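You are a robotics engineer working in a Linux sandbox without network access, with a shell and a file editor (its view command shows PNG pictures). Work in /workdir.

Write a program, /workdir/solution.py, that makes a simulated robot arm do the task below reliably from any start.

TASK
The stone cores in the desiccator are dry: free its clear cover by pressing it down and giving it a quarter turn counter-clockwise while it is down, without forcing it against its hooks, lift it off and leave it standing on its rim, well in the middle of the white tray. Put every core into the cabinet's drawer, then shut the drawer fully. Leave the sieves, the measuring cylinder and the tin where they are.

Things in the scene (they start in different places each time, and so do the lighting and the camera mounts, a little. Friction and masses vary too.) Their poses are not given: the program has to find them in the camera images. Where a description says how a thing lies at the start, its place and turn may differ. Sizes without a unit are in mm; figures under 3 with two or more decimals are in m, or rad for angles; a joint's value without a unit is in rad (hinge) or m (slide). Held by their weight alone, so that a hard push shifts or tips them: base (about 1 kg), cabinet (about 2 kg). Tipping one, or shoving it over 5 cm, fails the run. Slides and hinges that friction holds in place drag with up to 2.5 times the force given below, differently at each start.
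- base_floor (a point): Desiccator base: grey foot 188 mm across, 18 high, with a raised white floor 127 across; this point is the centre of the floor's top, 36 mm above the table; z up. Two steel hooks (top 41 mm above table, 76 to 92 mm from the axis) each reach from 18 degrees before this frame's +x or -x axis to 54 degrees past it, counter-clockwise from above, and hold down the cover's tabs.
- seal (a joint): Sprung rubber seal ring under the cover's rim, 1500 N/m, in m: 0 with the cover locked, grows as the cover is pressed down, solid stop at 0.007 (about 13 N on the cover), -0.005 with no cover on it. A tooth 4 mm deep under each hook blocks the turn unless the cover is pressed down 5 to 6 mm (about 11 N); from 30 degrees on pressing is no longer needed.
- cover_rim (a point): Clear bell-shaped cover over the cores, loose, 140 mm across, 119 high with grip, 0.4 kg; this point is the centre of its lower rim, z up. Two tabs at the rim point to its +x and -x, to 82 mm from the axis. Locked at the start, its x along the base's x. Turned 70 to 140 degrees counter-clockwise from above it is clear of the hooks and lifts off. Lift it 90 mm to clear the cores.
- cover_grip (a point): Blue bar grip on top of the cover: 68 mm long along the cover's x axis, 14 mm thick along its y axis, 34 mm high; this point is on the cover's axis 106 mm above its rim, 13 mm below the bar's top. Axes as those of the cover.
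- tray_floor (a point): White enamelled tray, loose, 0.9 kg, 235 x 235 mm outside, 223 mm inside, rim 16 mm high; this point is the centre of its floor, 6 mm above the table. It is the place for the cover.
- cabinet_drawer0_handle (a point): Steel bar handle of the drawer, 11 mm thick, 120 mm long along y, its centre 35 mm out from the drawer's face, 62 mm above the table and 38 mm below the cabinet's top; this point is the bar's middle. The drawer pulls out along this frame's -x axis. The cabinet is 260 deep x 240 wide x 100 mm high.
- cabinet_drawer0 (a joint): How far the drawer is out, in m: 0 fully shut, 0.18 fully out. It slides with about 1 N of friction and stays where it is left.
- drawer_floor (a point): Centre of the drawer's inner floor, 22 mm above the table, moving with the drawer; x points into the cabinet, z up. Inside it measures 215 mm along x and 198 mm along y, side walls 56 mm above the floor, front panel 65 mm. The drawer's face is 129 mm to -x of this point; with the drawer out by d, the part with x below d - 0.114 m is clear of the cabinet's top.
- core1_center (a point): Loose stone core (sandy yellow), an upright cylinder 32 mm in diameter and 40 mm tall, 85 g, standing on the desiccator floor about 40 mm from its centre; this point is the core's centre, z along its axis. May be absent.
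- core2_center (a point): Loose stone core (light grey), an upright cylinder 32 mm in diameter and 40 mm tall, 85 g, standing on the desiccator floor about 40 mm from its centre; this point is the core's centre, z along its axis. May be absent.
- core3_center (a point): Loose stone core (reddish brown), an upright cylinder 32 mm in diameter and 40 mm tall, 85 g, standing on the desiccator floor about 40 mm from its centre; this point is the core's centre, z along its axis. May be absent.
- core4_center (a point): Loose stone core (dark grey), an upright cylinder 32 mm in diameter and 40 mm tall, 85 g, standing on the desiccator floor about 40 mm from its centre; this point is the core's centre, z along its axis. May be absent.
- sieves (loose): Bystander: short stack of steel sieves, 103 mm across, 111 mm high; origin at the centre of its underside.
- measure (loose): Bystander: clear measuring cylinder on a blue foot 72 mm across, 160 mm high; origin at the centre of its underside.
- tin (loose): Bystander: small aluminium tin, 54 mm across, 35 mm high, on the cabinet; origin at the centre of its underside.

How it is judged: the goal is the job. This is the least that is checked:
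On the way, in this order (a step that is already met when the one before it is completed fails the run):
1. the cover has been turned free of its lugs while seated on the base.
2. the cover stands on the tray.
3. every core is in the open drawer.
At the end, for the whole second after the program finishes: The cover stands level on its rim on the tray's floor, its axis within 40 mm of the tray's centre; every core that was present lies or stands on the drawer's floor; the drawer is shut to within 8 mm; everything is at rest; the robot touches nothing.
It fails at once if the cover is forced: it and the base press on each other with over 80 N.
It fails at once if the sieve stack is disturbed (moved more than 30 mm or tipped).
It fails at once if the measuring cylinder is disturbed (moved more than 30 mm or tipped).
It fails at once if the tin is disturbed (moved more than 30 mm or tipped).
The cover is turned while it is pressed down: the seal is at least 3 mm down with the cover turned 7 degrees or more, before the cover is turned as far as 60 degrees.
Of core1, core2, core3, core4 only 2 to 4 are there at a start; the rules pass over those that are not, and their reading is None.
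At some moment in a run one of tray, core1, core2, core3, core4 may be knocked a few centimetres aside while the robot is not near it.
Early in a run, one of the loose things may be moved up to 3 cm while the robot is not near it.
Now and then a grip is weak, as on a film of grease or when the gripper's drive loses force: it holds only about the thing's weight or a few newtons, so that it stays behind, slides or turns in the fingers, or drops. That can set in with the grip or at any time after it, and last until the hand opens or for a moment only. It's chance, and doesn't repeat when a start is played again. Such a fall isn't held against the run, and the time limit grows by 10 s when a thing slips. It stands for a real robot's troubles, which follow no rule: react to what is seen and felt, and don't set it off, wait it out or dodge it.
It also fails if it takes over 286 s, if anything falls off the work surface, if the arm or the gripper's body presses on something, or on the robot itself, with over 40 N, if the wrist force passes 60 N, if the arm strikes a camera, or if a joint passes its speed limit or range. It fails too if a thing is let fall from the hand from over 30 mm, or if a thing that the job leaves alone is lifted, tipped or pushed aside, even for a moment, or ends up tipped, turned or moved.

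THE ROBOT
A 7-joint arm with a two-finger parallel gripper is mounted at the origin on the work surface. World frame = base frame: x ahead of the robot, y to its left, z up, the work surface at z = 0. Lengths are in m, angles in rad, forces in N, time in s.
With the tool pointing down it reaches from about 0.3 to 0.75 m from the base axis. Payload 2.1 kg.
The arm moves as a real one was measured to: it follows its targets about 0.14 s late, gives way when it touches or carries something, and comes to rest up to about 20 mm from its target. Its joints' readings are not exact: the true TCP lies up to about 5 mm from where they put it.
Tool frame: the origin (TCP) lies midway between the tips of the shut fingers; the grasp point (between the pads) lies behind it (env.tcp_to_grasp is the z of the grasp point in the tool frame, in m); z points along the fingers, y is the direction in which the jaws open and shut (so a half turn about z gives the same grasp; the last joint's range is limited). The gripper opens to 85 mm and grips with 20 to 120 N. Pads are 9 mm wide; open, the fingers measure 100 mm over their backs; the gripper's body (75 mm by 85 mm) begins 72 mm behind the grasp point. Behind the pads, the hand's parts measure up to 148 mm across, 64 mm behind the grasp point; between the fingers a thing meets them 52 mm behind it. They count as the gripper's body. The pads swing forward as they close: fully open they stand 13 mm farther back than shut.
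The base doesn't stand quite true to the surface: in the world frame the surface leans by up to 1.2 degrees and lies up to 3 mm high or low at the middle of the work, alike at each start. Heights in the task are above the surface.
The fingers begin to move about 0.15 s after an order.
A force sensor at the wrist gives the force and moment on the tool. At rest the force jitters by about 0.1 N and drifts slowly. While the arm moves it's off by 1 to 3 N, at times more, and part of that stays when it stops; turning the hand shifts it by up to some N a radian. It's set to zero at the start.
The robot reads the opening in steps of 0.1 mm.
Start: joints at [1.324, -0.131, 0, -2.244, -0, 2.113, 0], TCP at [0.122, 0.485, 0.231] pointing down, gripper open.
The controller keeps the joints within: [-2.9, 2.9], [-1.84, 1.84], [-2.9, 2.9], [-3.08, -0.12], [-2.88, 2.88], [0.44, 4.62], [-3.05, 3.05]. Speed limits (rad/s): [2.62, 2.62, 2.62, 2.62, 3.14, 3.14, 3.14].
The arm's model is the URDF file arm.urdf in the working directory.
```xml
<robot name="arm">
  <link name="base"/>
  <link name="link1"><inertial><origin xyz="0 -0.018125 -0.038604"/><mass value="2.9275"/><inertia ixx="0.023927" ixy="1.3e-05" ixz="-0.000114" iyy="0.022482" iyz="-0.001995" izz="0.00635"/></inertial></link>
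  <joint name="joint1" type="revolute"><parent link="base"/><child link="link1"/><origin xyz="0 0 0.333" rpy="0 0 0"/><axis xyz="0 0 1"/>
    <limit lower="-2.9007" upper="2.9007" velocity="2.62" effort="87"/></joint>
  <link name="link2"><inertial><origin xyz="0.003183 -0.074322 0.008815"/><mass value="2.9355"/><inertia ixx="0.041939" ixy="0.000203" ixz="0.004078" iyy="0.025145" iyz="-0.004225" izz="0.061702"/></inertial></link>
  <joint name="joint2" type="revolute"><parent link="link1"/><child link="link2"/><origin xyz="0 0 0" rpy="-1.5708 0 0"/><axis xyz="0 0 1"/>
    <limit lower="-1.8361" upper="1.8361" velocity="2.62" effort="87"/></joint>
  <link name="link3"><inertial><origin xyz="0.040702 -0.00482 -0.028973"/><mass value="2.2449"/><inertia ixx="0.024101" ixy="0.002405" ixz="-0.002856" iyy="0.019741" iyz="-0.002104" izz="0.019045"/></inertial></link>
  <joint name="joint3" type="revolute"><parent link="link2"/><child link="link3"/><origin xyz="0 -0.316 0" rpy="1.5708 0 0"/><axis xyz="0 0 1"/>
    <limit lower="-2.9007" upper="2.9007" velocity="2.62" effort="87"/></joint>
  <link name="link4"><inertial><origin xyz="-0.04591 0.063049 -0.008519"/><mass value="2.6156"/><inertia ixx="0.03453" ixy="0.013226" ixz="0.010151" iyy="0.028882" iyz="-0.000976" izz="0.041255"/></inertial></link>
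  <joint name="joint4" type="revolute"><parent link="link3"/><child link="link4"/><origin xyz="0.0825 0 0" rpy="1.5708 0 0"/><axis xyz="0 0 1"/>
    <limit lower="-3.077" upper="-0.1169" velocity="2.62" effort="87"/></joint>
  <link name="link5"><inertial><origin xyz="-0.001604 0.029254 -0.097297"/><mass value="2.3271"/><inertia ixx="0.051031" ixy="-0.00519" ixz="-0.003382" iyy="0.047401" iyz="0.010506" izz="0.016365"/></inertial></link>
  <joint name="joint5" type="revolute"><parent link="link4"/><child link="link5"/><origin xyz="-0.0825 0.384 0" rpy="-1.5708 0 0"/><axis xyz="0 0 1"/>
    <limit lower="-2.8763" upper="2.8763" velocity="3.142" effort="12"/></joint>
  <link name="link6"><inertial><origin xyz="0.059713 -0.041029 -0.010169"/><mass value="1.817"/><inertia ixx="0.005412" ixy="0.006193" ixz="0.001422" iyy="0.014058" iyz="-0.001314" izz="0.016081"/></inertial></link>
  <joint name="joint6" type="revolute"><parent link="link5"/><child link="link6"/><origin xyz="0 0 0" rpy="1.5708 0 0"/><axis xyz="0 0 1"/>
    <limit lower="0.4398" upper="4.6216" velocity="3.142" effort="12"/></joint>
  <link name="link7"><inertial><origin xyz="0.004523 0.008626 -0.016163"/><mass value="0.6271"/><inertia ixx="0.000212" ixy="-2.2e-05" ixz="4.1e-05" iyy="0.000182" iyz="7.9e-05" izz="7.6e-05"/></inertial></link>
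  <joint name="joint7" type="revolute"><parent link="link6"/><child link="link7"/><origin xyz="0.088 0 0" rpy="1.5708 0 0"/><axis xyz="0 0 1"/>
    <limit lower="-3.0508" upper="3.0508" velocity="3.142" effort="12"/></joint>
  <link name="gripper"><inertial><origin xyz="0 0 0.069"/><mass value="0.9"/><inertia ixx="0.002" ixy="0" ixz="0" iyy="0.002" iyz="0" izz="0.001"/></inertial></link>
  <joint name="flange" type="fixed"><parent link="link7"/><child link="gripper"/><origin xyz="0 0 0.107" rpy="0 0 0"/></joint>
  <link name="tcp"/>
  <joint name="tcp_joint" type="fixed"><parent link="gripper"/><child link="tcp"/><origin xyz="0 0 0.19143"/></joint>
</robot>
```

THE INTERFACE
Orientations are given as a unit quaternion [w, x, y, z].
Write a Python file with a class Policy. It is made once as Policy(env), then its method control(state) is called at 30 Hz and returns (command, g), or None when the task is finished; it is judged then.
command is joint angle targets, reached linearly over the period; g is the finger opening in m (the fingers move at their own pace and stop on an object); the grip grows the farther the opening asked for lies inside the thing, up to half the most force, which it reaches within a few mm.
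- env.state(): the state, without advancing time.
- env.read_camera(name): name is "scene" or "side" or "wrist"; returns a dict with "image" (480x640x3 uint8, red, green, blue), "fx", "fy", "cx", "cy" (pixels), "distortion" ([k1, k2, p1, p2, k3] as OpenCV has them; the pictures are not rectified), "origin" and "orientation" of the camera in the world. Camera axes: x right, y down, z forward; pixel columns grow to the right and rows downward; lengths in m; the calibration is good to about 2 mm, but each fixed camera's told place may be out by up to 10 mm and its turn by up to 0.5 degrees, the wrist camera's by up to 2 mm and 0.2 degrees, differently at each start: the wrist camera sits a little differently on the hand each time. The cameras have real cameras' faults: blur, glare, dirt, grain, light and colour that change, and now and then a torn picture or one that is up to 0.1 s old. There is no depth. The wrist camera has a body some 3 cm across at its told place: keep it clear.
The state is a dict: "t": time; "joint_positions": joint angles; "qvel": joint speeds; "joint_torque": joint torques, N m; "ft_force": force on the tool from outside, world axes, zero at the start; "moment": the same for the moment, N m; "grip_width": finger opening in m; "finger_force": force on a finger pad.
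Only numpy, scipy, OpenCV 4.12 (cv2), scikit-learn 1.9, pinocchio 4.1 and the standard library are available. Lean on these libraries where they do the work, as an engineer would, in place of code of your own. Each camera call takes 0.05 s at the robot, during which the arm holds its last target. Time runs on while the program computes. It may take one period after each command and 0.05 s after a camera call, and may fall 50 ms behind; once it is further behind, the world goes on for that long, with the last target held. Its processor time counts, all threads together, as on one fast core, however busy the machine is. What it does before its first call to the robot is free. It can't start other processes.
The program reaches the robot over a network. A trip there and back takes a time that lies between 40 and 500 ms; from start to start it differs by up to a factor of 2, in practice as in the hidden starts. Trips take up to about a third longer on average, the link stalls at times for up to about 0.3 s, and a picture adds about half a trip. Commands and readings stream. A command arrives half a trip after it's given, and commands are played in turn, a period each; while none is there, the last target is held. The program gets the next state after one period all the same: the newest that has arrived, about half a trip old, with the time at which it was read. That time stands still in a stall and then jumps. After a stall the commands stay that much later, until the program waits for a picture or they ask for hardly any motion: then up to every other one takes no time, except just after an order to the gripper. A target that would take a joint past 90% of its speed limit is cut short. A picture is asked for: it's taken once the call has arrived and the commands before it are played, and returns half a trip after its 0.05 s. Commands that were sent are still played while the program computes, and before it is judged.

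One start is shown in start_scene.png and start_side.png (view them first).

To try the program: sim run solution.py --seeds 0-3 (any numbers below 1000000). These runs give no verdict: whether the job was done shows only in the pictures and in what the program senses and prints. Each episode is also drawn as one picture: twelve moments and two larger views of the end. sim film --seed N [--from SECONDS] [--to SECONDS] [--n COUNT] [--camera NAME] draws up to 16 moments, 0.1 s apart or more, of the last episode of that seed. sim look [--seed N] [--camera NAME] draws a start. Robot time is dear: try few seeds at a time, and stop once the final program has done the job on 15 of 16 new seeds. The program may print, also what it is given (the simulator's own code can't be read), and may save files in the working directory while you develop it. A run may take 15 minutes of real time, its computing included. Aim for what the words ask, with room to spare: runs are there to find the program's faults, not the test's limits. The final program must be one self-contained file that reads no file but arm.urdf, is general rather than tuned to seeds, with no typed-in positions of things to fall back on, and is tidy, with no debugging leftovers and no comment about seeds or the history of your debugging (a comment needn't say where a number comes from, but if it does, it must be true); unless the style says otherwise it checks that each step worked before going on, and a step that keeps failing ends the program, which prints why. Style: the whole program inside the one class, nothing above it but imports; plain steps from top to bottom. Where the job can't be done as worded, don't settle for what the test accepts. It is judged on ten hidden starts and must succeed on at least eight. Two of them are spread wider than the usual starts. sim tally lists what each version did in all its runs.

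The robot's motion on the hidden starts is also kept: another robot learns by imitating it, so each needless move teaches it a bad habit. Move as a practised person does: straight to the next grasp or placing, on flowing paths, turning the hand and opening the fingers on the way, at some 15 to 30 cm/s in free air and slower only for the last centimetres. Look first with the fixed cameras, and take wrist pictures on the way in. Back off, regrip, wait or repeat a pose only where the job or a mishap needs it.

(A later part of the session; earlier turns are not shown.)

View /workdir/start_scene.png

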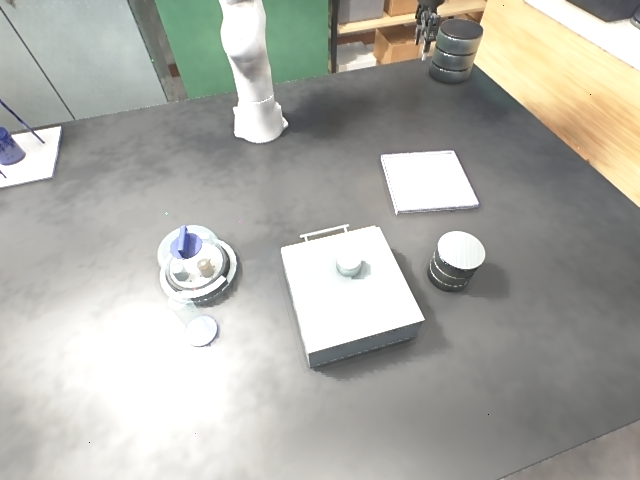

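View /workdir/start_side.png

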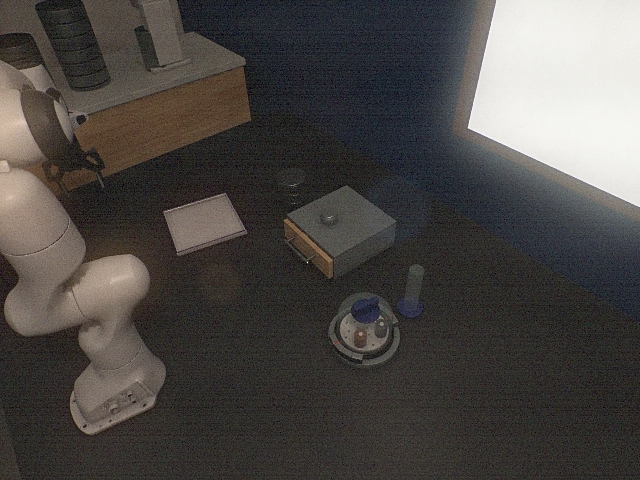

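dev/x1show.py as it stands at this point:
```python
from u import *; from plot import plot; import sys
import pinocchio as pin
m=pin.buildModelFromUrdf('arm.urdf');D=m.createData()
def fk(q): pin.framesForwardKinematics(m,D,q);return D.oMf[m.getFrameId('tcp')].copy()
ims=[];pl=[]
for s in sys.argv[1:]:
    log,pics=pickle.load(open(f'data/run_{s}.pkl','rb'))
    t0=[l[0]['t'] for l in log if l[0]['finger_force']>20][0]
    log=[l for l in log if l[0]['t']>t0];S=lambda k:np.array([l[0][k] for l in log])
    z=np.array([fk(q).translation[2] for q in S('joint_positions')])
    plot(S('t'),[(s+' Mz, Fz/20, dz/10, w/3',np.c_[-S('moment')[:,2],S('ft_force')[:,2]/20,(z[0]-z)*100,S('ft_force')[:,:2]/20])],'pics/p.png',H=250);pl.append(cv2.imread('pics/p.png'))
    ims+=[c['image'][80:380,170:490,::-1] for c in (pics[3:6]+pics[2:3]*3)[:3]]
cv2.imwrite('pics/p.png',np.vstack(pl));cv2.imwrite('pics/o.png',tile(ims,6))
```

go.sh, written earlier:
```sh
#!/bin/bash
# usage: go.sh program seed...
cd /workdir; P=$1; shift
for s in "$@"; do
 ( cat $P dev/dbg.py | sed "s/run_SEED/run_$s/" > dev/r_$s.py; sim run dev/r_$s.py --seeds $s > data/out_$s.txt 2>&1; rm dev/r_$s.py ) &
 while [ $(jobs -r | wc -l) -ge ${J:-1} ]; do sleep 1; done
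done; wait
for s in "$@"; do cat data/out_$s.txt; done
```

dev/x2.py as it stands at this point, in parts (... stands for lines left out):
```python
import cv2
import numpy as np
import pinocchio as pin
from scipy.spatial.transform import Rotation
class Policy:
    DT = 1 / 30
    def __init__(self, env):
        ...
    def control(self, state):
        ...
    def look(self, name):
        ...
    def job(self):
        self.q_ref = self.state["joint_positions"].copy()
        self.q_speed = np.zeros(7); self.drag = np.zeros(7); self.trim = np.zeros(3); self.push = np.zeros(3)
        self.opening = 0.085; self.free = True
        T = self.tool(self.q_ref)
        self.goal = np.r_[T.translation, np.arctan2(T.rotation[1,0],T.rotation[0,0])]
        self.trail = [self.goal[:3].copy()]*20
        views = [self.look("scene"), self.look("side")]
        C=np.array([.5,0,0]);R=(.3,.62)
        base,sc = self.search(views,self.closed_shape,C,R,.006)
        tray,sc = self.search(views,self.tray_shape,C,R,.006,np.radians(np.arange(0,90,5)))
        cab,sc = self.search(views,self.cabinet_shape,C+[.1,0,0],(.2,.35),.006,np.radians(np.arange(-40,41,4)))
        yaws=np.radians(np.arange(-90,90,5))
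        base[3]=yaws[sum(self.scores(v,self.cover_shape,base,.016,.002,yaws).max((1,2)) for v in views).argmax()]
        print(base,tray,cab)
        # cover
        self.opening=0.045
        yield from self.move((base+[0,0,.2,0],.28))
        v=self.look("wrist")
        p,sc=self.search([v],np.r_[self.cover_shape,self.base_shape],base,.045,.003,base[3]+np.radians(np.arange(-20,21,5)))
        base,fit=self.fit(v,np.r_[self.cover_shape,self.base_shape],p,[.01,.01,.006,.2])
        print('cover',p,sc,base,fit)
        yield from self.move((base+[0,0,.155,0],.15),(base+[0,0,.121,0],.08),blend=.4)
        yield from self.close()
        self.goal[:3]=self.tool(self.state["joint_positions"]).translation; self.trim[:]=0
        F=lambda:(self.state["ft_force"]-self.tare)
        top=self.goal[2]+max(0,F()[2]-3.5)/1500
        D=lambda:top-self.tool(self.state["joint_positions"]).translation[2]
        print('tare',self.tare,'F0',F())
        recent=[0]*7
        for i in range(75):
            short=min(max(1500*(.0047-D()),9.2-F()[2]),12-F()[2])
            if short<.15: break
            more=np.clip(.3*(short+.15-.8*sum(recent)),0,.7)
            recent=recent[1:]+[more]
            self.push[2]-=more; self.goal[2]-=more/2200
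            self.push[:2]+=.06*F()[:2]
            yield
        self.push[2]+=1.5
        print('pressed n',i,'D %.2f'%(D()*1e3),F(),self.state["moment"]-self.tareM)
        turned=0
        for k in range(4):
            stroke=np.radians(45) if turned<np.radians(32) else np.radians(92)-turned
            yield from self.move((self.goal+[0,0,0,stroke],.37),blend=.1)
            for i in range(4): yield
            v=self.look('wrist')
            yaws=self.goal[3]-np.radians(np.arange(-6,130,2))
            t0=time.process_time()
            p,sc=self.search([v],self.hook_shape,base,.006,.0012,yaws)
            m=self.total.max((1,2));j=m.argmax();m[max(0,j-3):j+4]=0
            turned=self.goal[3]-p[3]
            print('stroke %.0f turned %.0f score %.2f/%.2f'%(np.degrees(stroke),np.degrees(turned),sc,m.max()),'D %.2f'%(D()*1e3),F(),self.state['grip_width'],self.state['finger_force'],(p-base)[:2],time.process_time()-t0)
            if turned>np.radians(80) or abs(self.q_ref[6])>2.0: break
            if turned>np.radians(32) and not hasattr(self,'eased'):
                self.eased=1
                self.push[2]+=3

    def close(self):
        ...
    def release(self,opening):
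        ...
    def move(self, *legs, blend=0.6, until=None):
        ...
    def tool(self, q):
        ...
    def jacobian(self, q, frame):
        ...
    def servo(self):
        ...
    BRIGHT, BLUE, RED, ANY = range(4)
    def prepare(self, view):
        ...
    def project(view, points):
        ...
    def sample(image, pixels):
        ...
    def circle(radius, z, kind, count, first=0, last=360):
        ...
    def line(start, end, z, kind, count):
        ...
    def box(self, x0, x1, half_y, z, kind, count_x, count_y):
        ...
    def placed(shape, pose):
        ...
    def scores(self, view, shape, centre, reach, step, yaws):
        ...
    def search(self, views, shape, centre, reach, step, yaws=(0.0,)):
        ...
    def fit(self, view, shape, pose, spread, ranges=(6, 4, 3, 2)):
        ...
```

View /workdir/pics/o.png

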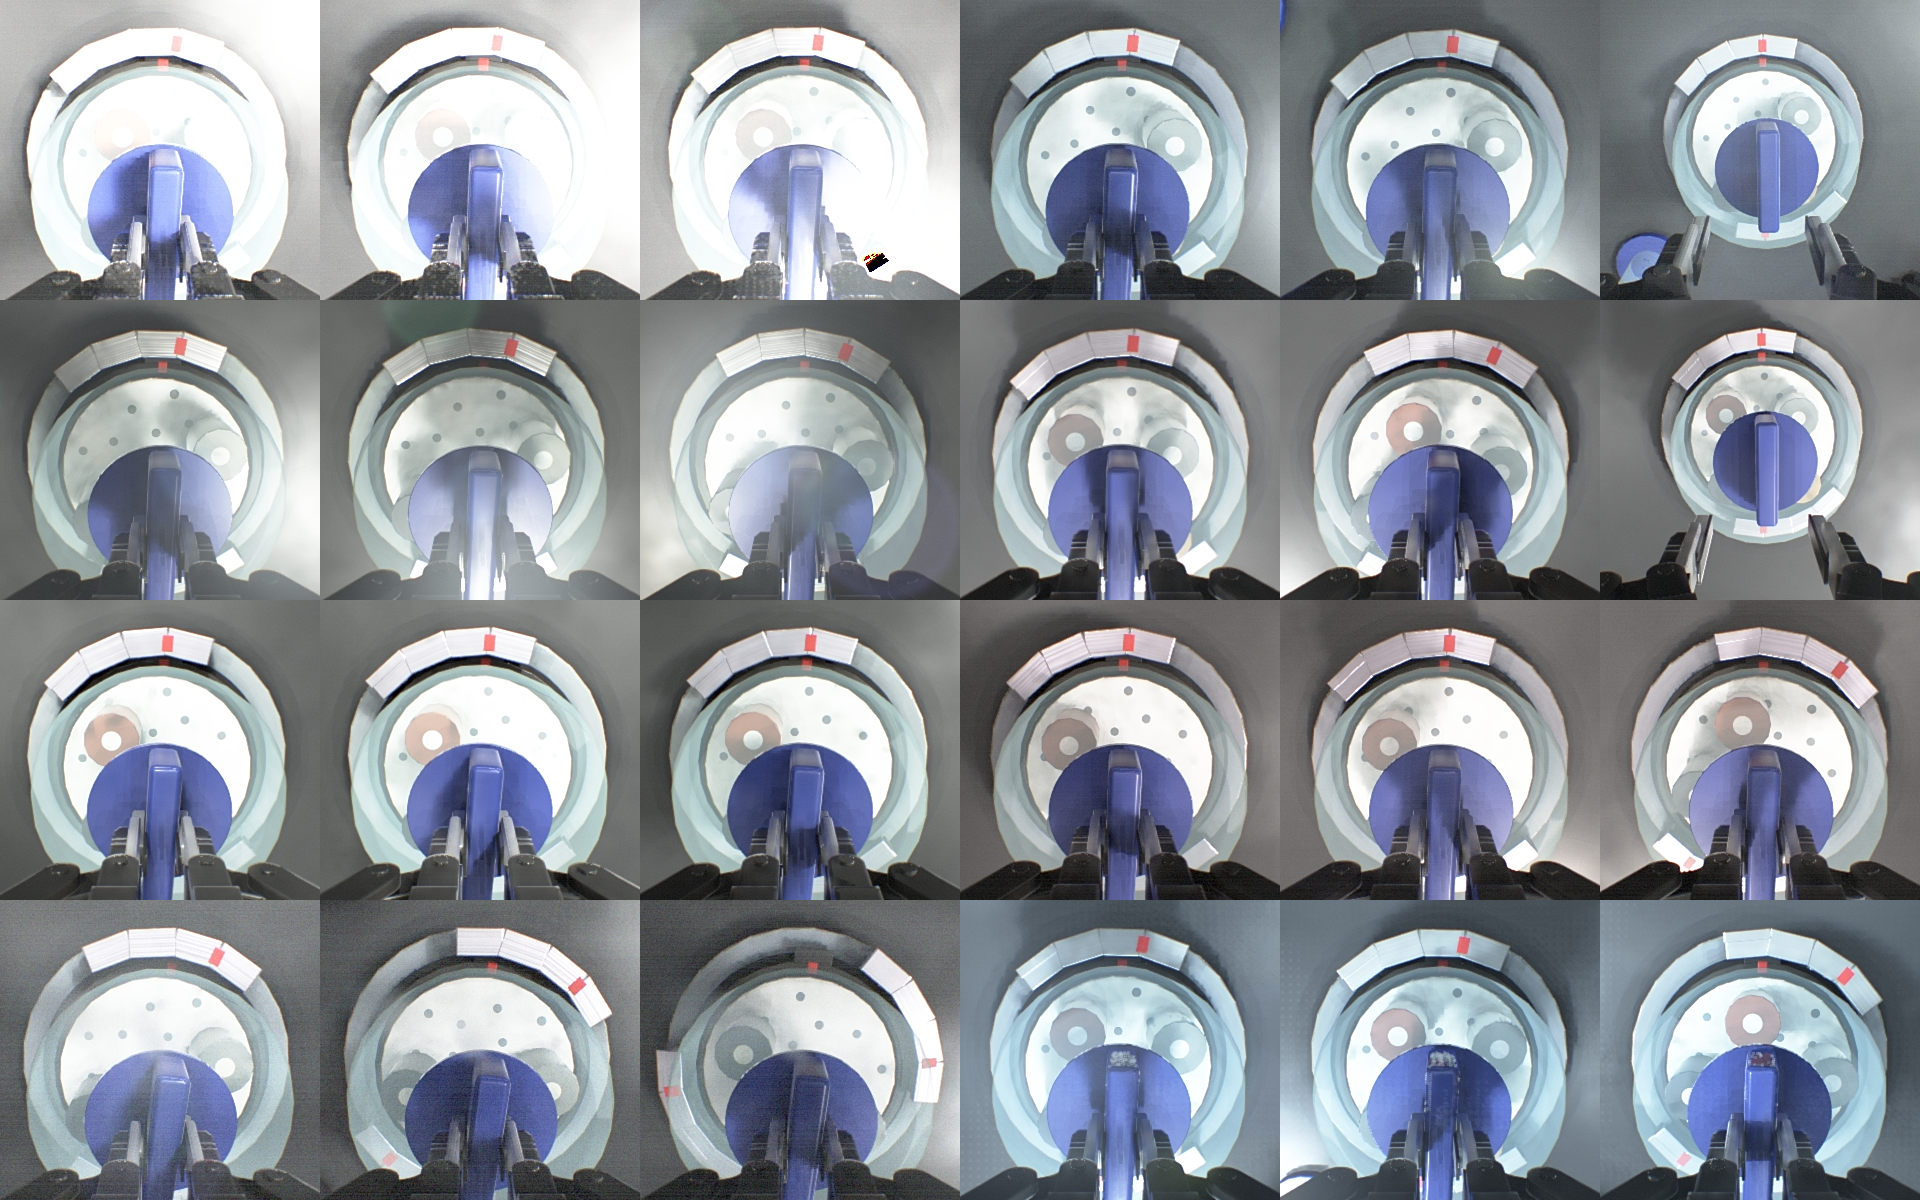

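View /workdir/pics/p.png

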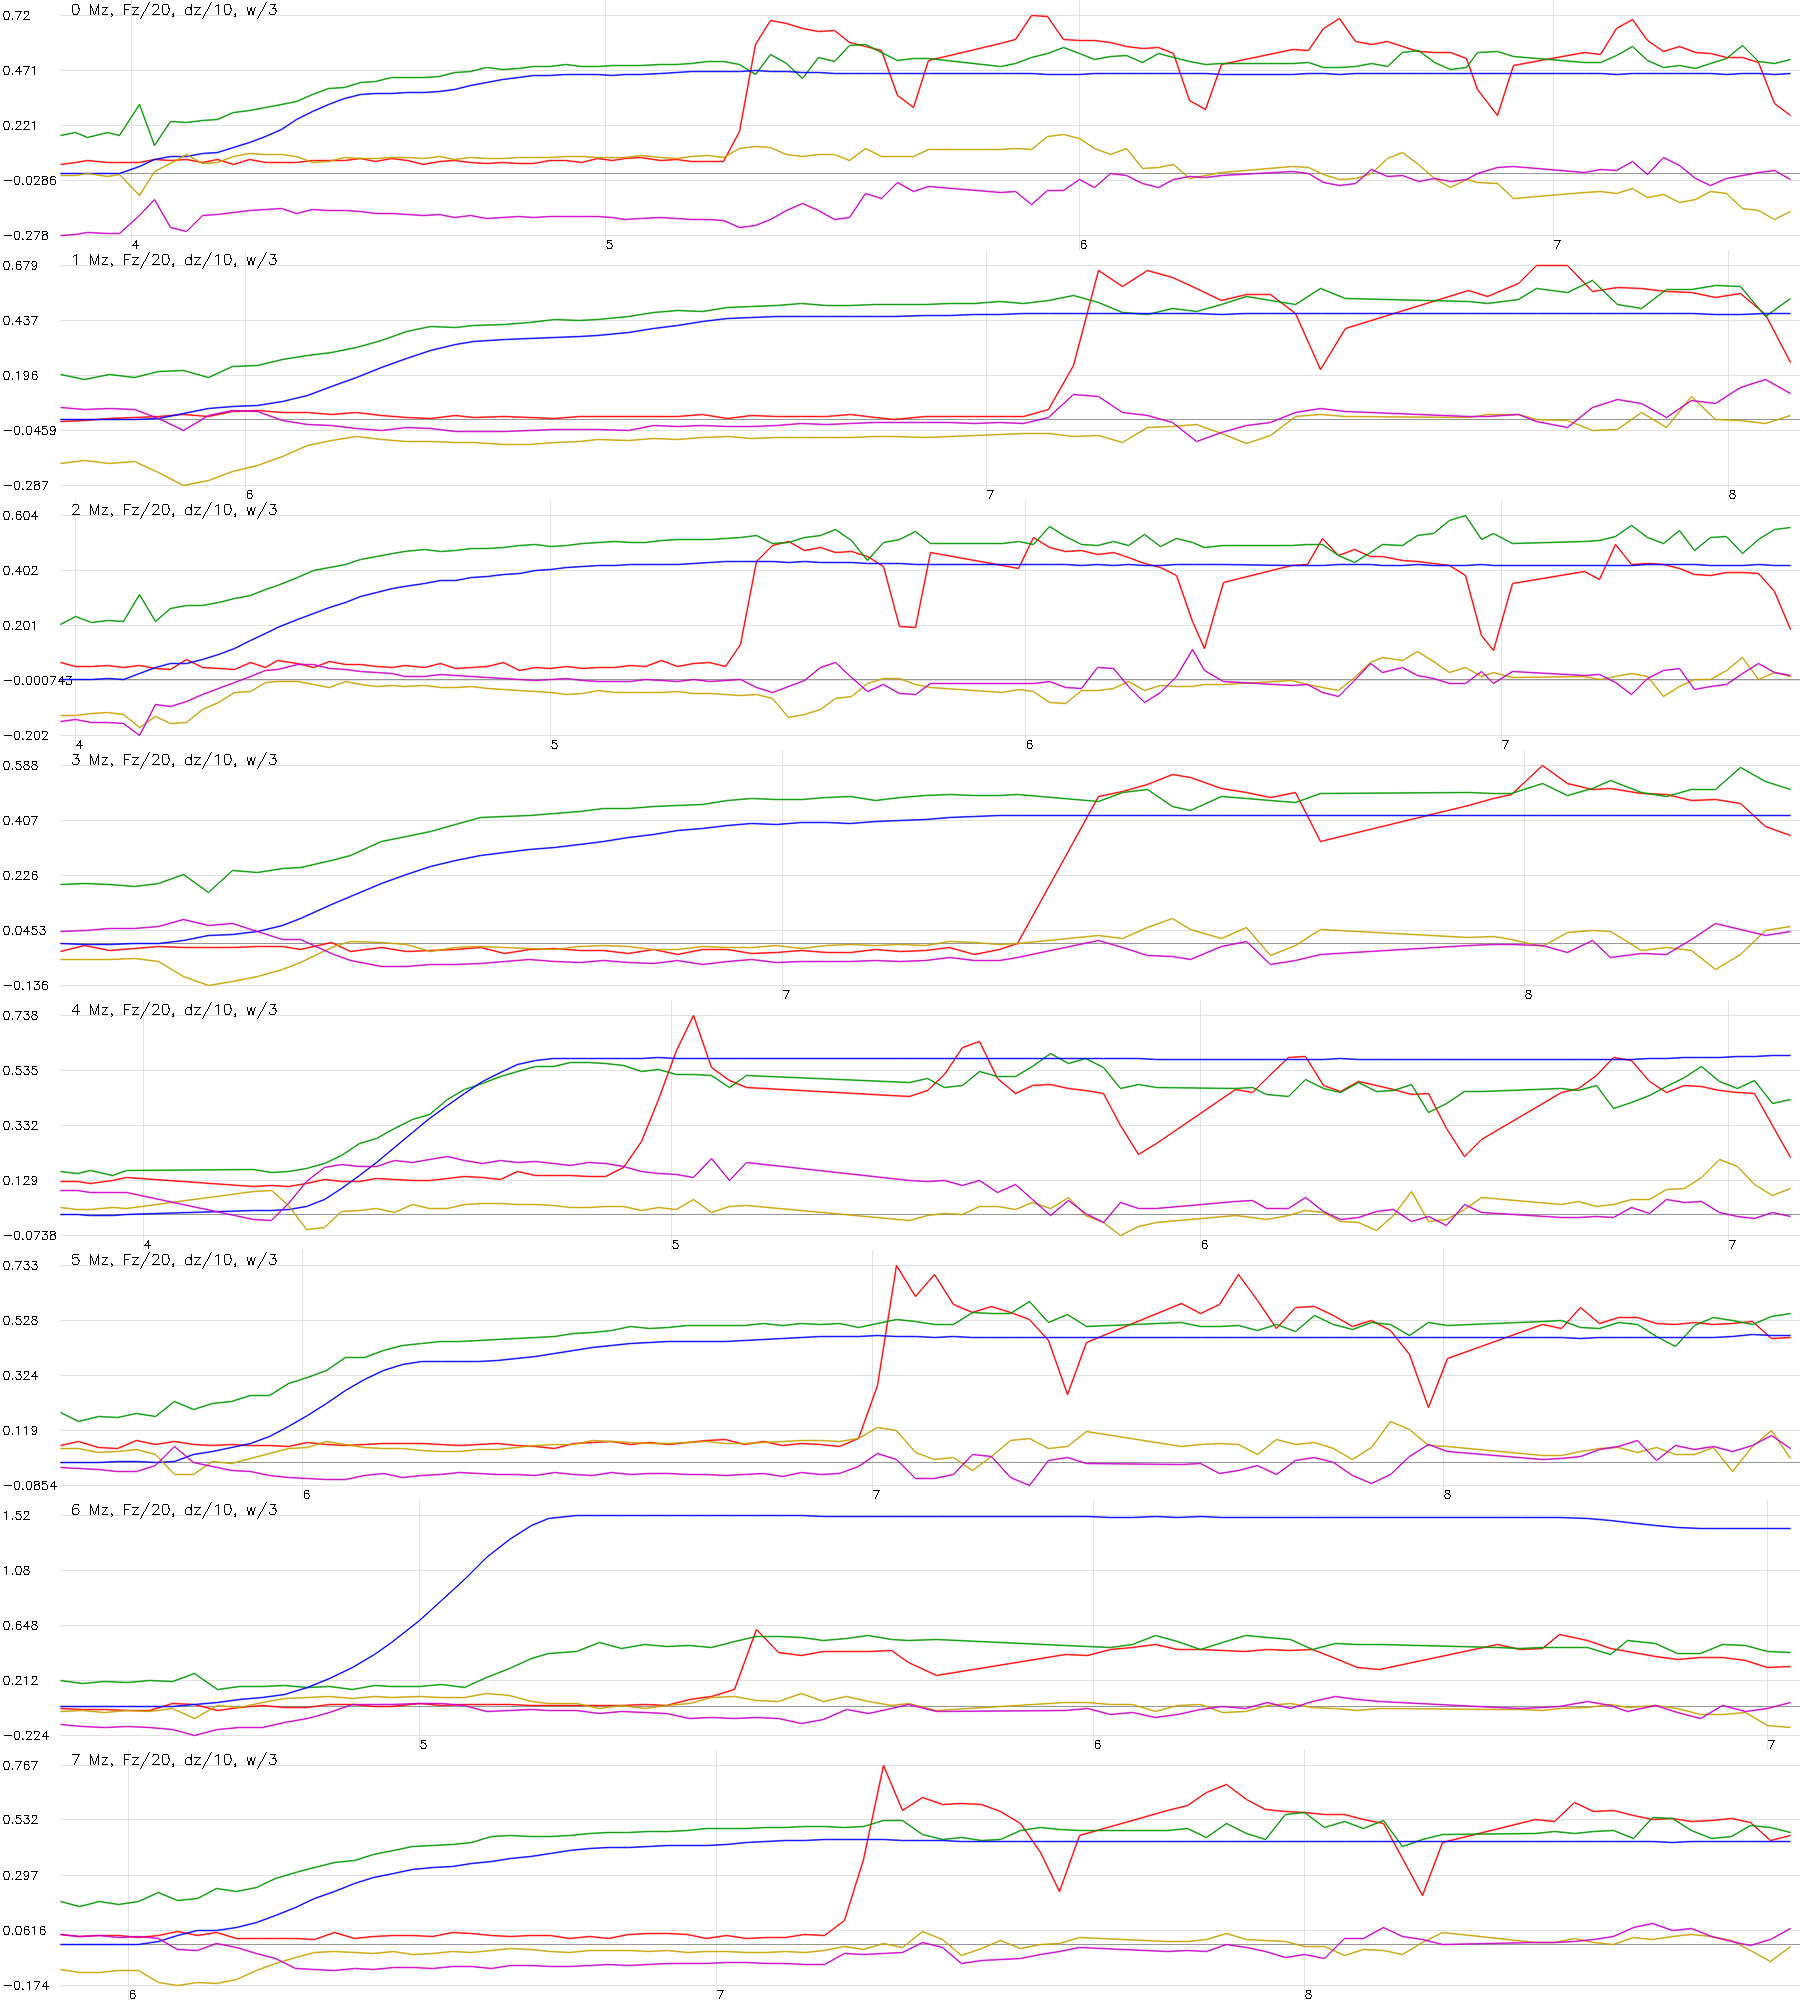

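```bash
cd /workdir; python - <<'E'
s=open('dev/x2.py').read()
s=s.replace("short=min(max(1500*(.0047-D()),9.2-F()[2]),12-F()[2])","short=min(max(1500*(.0055-D()),10.6-F()[2]),12.5-F()[2])\n            if i and self.state['t']==tl: yield; continue\n            tl=self.state['t']")
s=s.replace("p,sc=self.search([v],self.hook_shape,base,.006,.0012,yaws)","base,_=self.fit(v,self.base_shape,base,[.01,.01,.001,.001,][:4],(9,5,3));p,sc=self.search([v],self.hook_shape,base,.001,.001,yaws)")
s=s.replace("turned=self.goal[3]-p[3]","R=self.tool(self.state['joint_positions']).rotation; turned=(np.arctan2(R[1,0],R[0,0])-p[3]+.5)%np.pi-.5-.03")
open('dev/x2.py','w').write(s)
E
J=4 dev/go.sh dev/x2.py 0 1 2 3 4 5 7 8 | grep  -e ran -e pressed -e stroke; python dev/x1show.py 0 1 2 3 4 5 7 8
```

View /workdir/pics/p.png

```text
seed 0: ran (9.02 s, 0.15 s of it while the program computed)
    pressed n 38 D 5.45 [-0.141   0.0359 11.3991] [-0.0076  0.1363 -0.0795]
    stroke 45 turned 4 score 0.28/0.16 D 5.29 [ 0.6496  2.6377 11.2578] 0.011524 64.58710220642388 [0. 0.] 0.026627493000000002
    stroke 45 turned 4 score 0.30/0.17 D 5.28 [-1.2977  4.1584 11.023 ] 0.011524 64.64240103028715 [0.    0.001] 0.020200624
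    stroke 45 turned 4 score 0.30/0.17 D 5.30 [-3.3005  4.176  11.2596] 0.011524 64.72524197772145 [0. 0.] 0.020499540999999954
    stroke 45 turned 5 score 0.36/0.20 D 5.31 [-4.8685  3.0421 11.1876] 0.011524 64.62817179970443 [0. 0.] 0.03429155100000003
seed 1: ran (9.65 s, 0.09 s of it while the program computed)
    pressed n 38 D 5.44 [ 0.1434 -0.12   11.0992] [-0.2101 -0.1506 -0.0245]
    stroke 45 turned 2 score 0.39/0.15 D 5.46 [ 1.8242  0.1995 11.1339] 0.01139 63.4298723959364 [-0.001  0.   ] 0.0325511180000001
    stroke 45 turned 2 score 0.38/0.18 D 5.50 [ 2.1505  2.1339 11.1979] 0.01139 63.39216768614534 [ 0.    -0.001] 0.01717755799999998
seed 2: ran (9.06 s, 0.09 s of it while the program computed)
    pressed n 38 D 5.43 [-0.1461  0.3251 11.6556] [-0.1088  0.1177 -0.0384]
    stroke 45 turned 4 score 0.52/0.18 D 5.29 [ 0.5084 -0.2535 11.3577] 0.011524 63.19509186287178 [0. 0.] 0.018638253999999965
    stroke 45 turned 5 score 0.44/0.18 D 5.29 [ 0.6148  0.1785 11.0828] 0.011524 63.07206219731597 [0. 0.] 0.031888115999999966
    stroke 45 turned 5 score 0.58/0.19 D 5.28 [ 1.4211  0.7561 11.0978] 0.011524 63.11393542215228 [0.001 0.   ] 0.019689765999999942
    stroke 45 turned 5 score 0.51/0.17 D 5.29 [ 1.0791  1.2409 10.5702] 0.011524 63.10843839895597 [0.    0.001] 0.029577567000000027
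seed 3: ran (9.93 s, 0.09 s of it while the program computed)
    pressed n 38 D 5.41 [-0.271  -0.1485 11.3117] [-0.2853 -0.1386  0.0291]
    stroke 45 turned 0 score 0.41/0.16 D 5.46 [ 0.1268  0.8386 11.6215] 0.01139 62.71300777567376 [0.001 0.   ] 0.02031467499999995
    stroke 45 turned 1 score 0.45/0.14 D 5.46 [ 0.0404  1.3949 11.0827] 0.01139 62.88739104109936 [0.001 0.   ] 0.020003722
seed 4: ran (8.72 s, 0.1 s of it while the program computed)
    pressed n 28 D 5.67 [-0.4761  1.0899 10.9615] [ 0.2218  0.1829 -0.123 ]
    stroke 45 turned 3 score 0.37/0.18 D 5.90 [-1.4217 -0.3001  9.767 ] 0.011524 67.49673298560083 [0.001 0.   ] 0.033164693999999995
    stroke 45 turned 3 score 0.43/0.18 D 5.79 [-1.3262 -1.6032  8.8782] 0.011524 68.22151651605964 [0. 0.] 0.03004185200000009
    stroke 45 turned 3 score 0.48/0.18 D 5.88 [-0.18   -2.469   8.7701] 0.011524 68.85450180619955 [0. 0.] 0.03490743799999996
    stroke 45 turned 3 score 0.45/0.17 D 6.10 [ 1.0514 -2.2487  9.1067] 0.011524 69.09083266742527 [0. 0.] 0.022203415999999976
seed 5: ran (10.11 s, 0.1 s of it while the program computed)
    pressed n 37 D 5.41 [-0.1585 -0.1851 11.3946] [-0.177  -0.0101 -0.0053]
    stroke 45 turned 2 score 0.49/0.20 D 5.41 [-0.457   0.6294 11.6817] 0.011524 63.29949627164751 [0. 0.] 0.021320581000000005
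    stroke 45 turned 2 score 0.47/0.17 D 5.42 [-1.1393  1.1181 11.7126] 0.011524 63.310142116388306 [ 0.001 -0.001] 0.030166499999999985
    stroke 45 turned 6 score 0.46/0.20 D 5.46 [-1.4965  0.5706 11.8347] 0.011524 63.16443809046177 [0.001 0.001] 0.015284652999999926
seed 7: ran (10.39 s, 0.1 s of it while the program computed)
    pressed n 37 D 5.41 [-0.0256 -0.2476 10.9663] [-0.2824  0.0455 -0.0216]
    stroke 45 turned 6 score 0.53/0.19 D 5.37 [ 0.8629  0.7206 10.3566] 0.01139 63.09241815470159 [ 0.    -0.001] 0.023978991999999977
    stroke 45 turned 4 score 0.40/0.19 D 5.34 [ 0.7755  1.6769 10.7299] 0.01139 63.19645538460463 [-0.001  0.   ] 0.03600648200000012
    stroke 45 turned 12 score 0.52/0.20 D 5.38 [-0.001   2.298  10.5683] 0.01139 63.10343948235413 [0.001 0.   ] 0.017056764999999974
seed 8: ran (8.12 s, 0.1 s of it while the program computed)
    pressed n 23 D 5.42 [ 0.9767  1.566  11.347 ] [ 0.4538 -0.2024 -0.0674]
    stroke 45 turned 8 score 0.48/0.20 D 5.56 [ 0.7077 -1.6758 11.0885] 0.01139 63.53759136982262 [ 0.001 -0.001] 0.03739576899999997
    stroke 45 turned 11 score 0.50/0.17 D 6.66 [ 2.9981 -2.4062 10.4678] 0.01139 69.80663979426026 [0.001 0.   ] 0.021399979000000013
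    stroke 45 turned 15 score 0.53/0.15 D 6.65 [ 4.2956 -1.5763 10.366 ] 0.01139 69.64002336706471 [0. 0.] 0.021129764999999967
```

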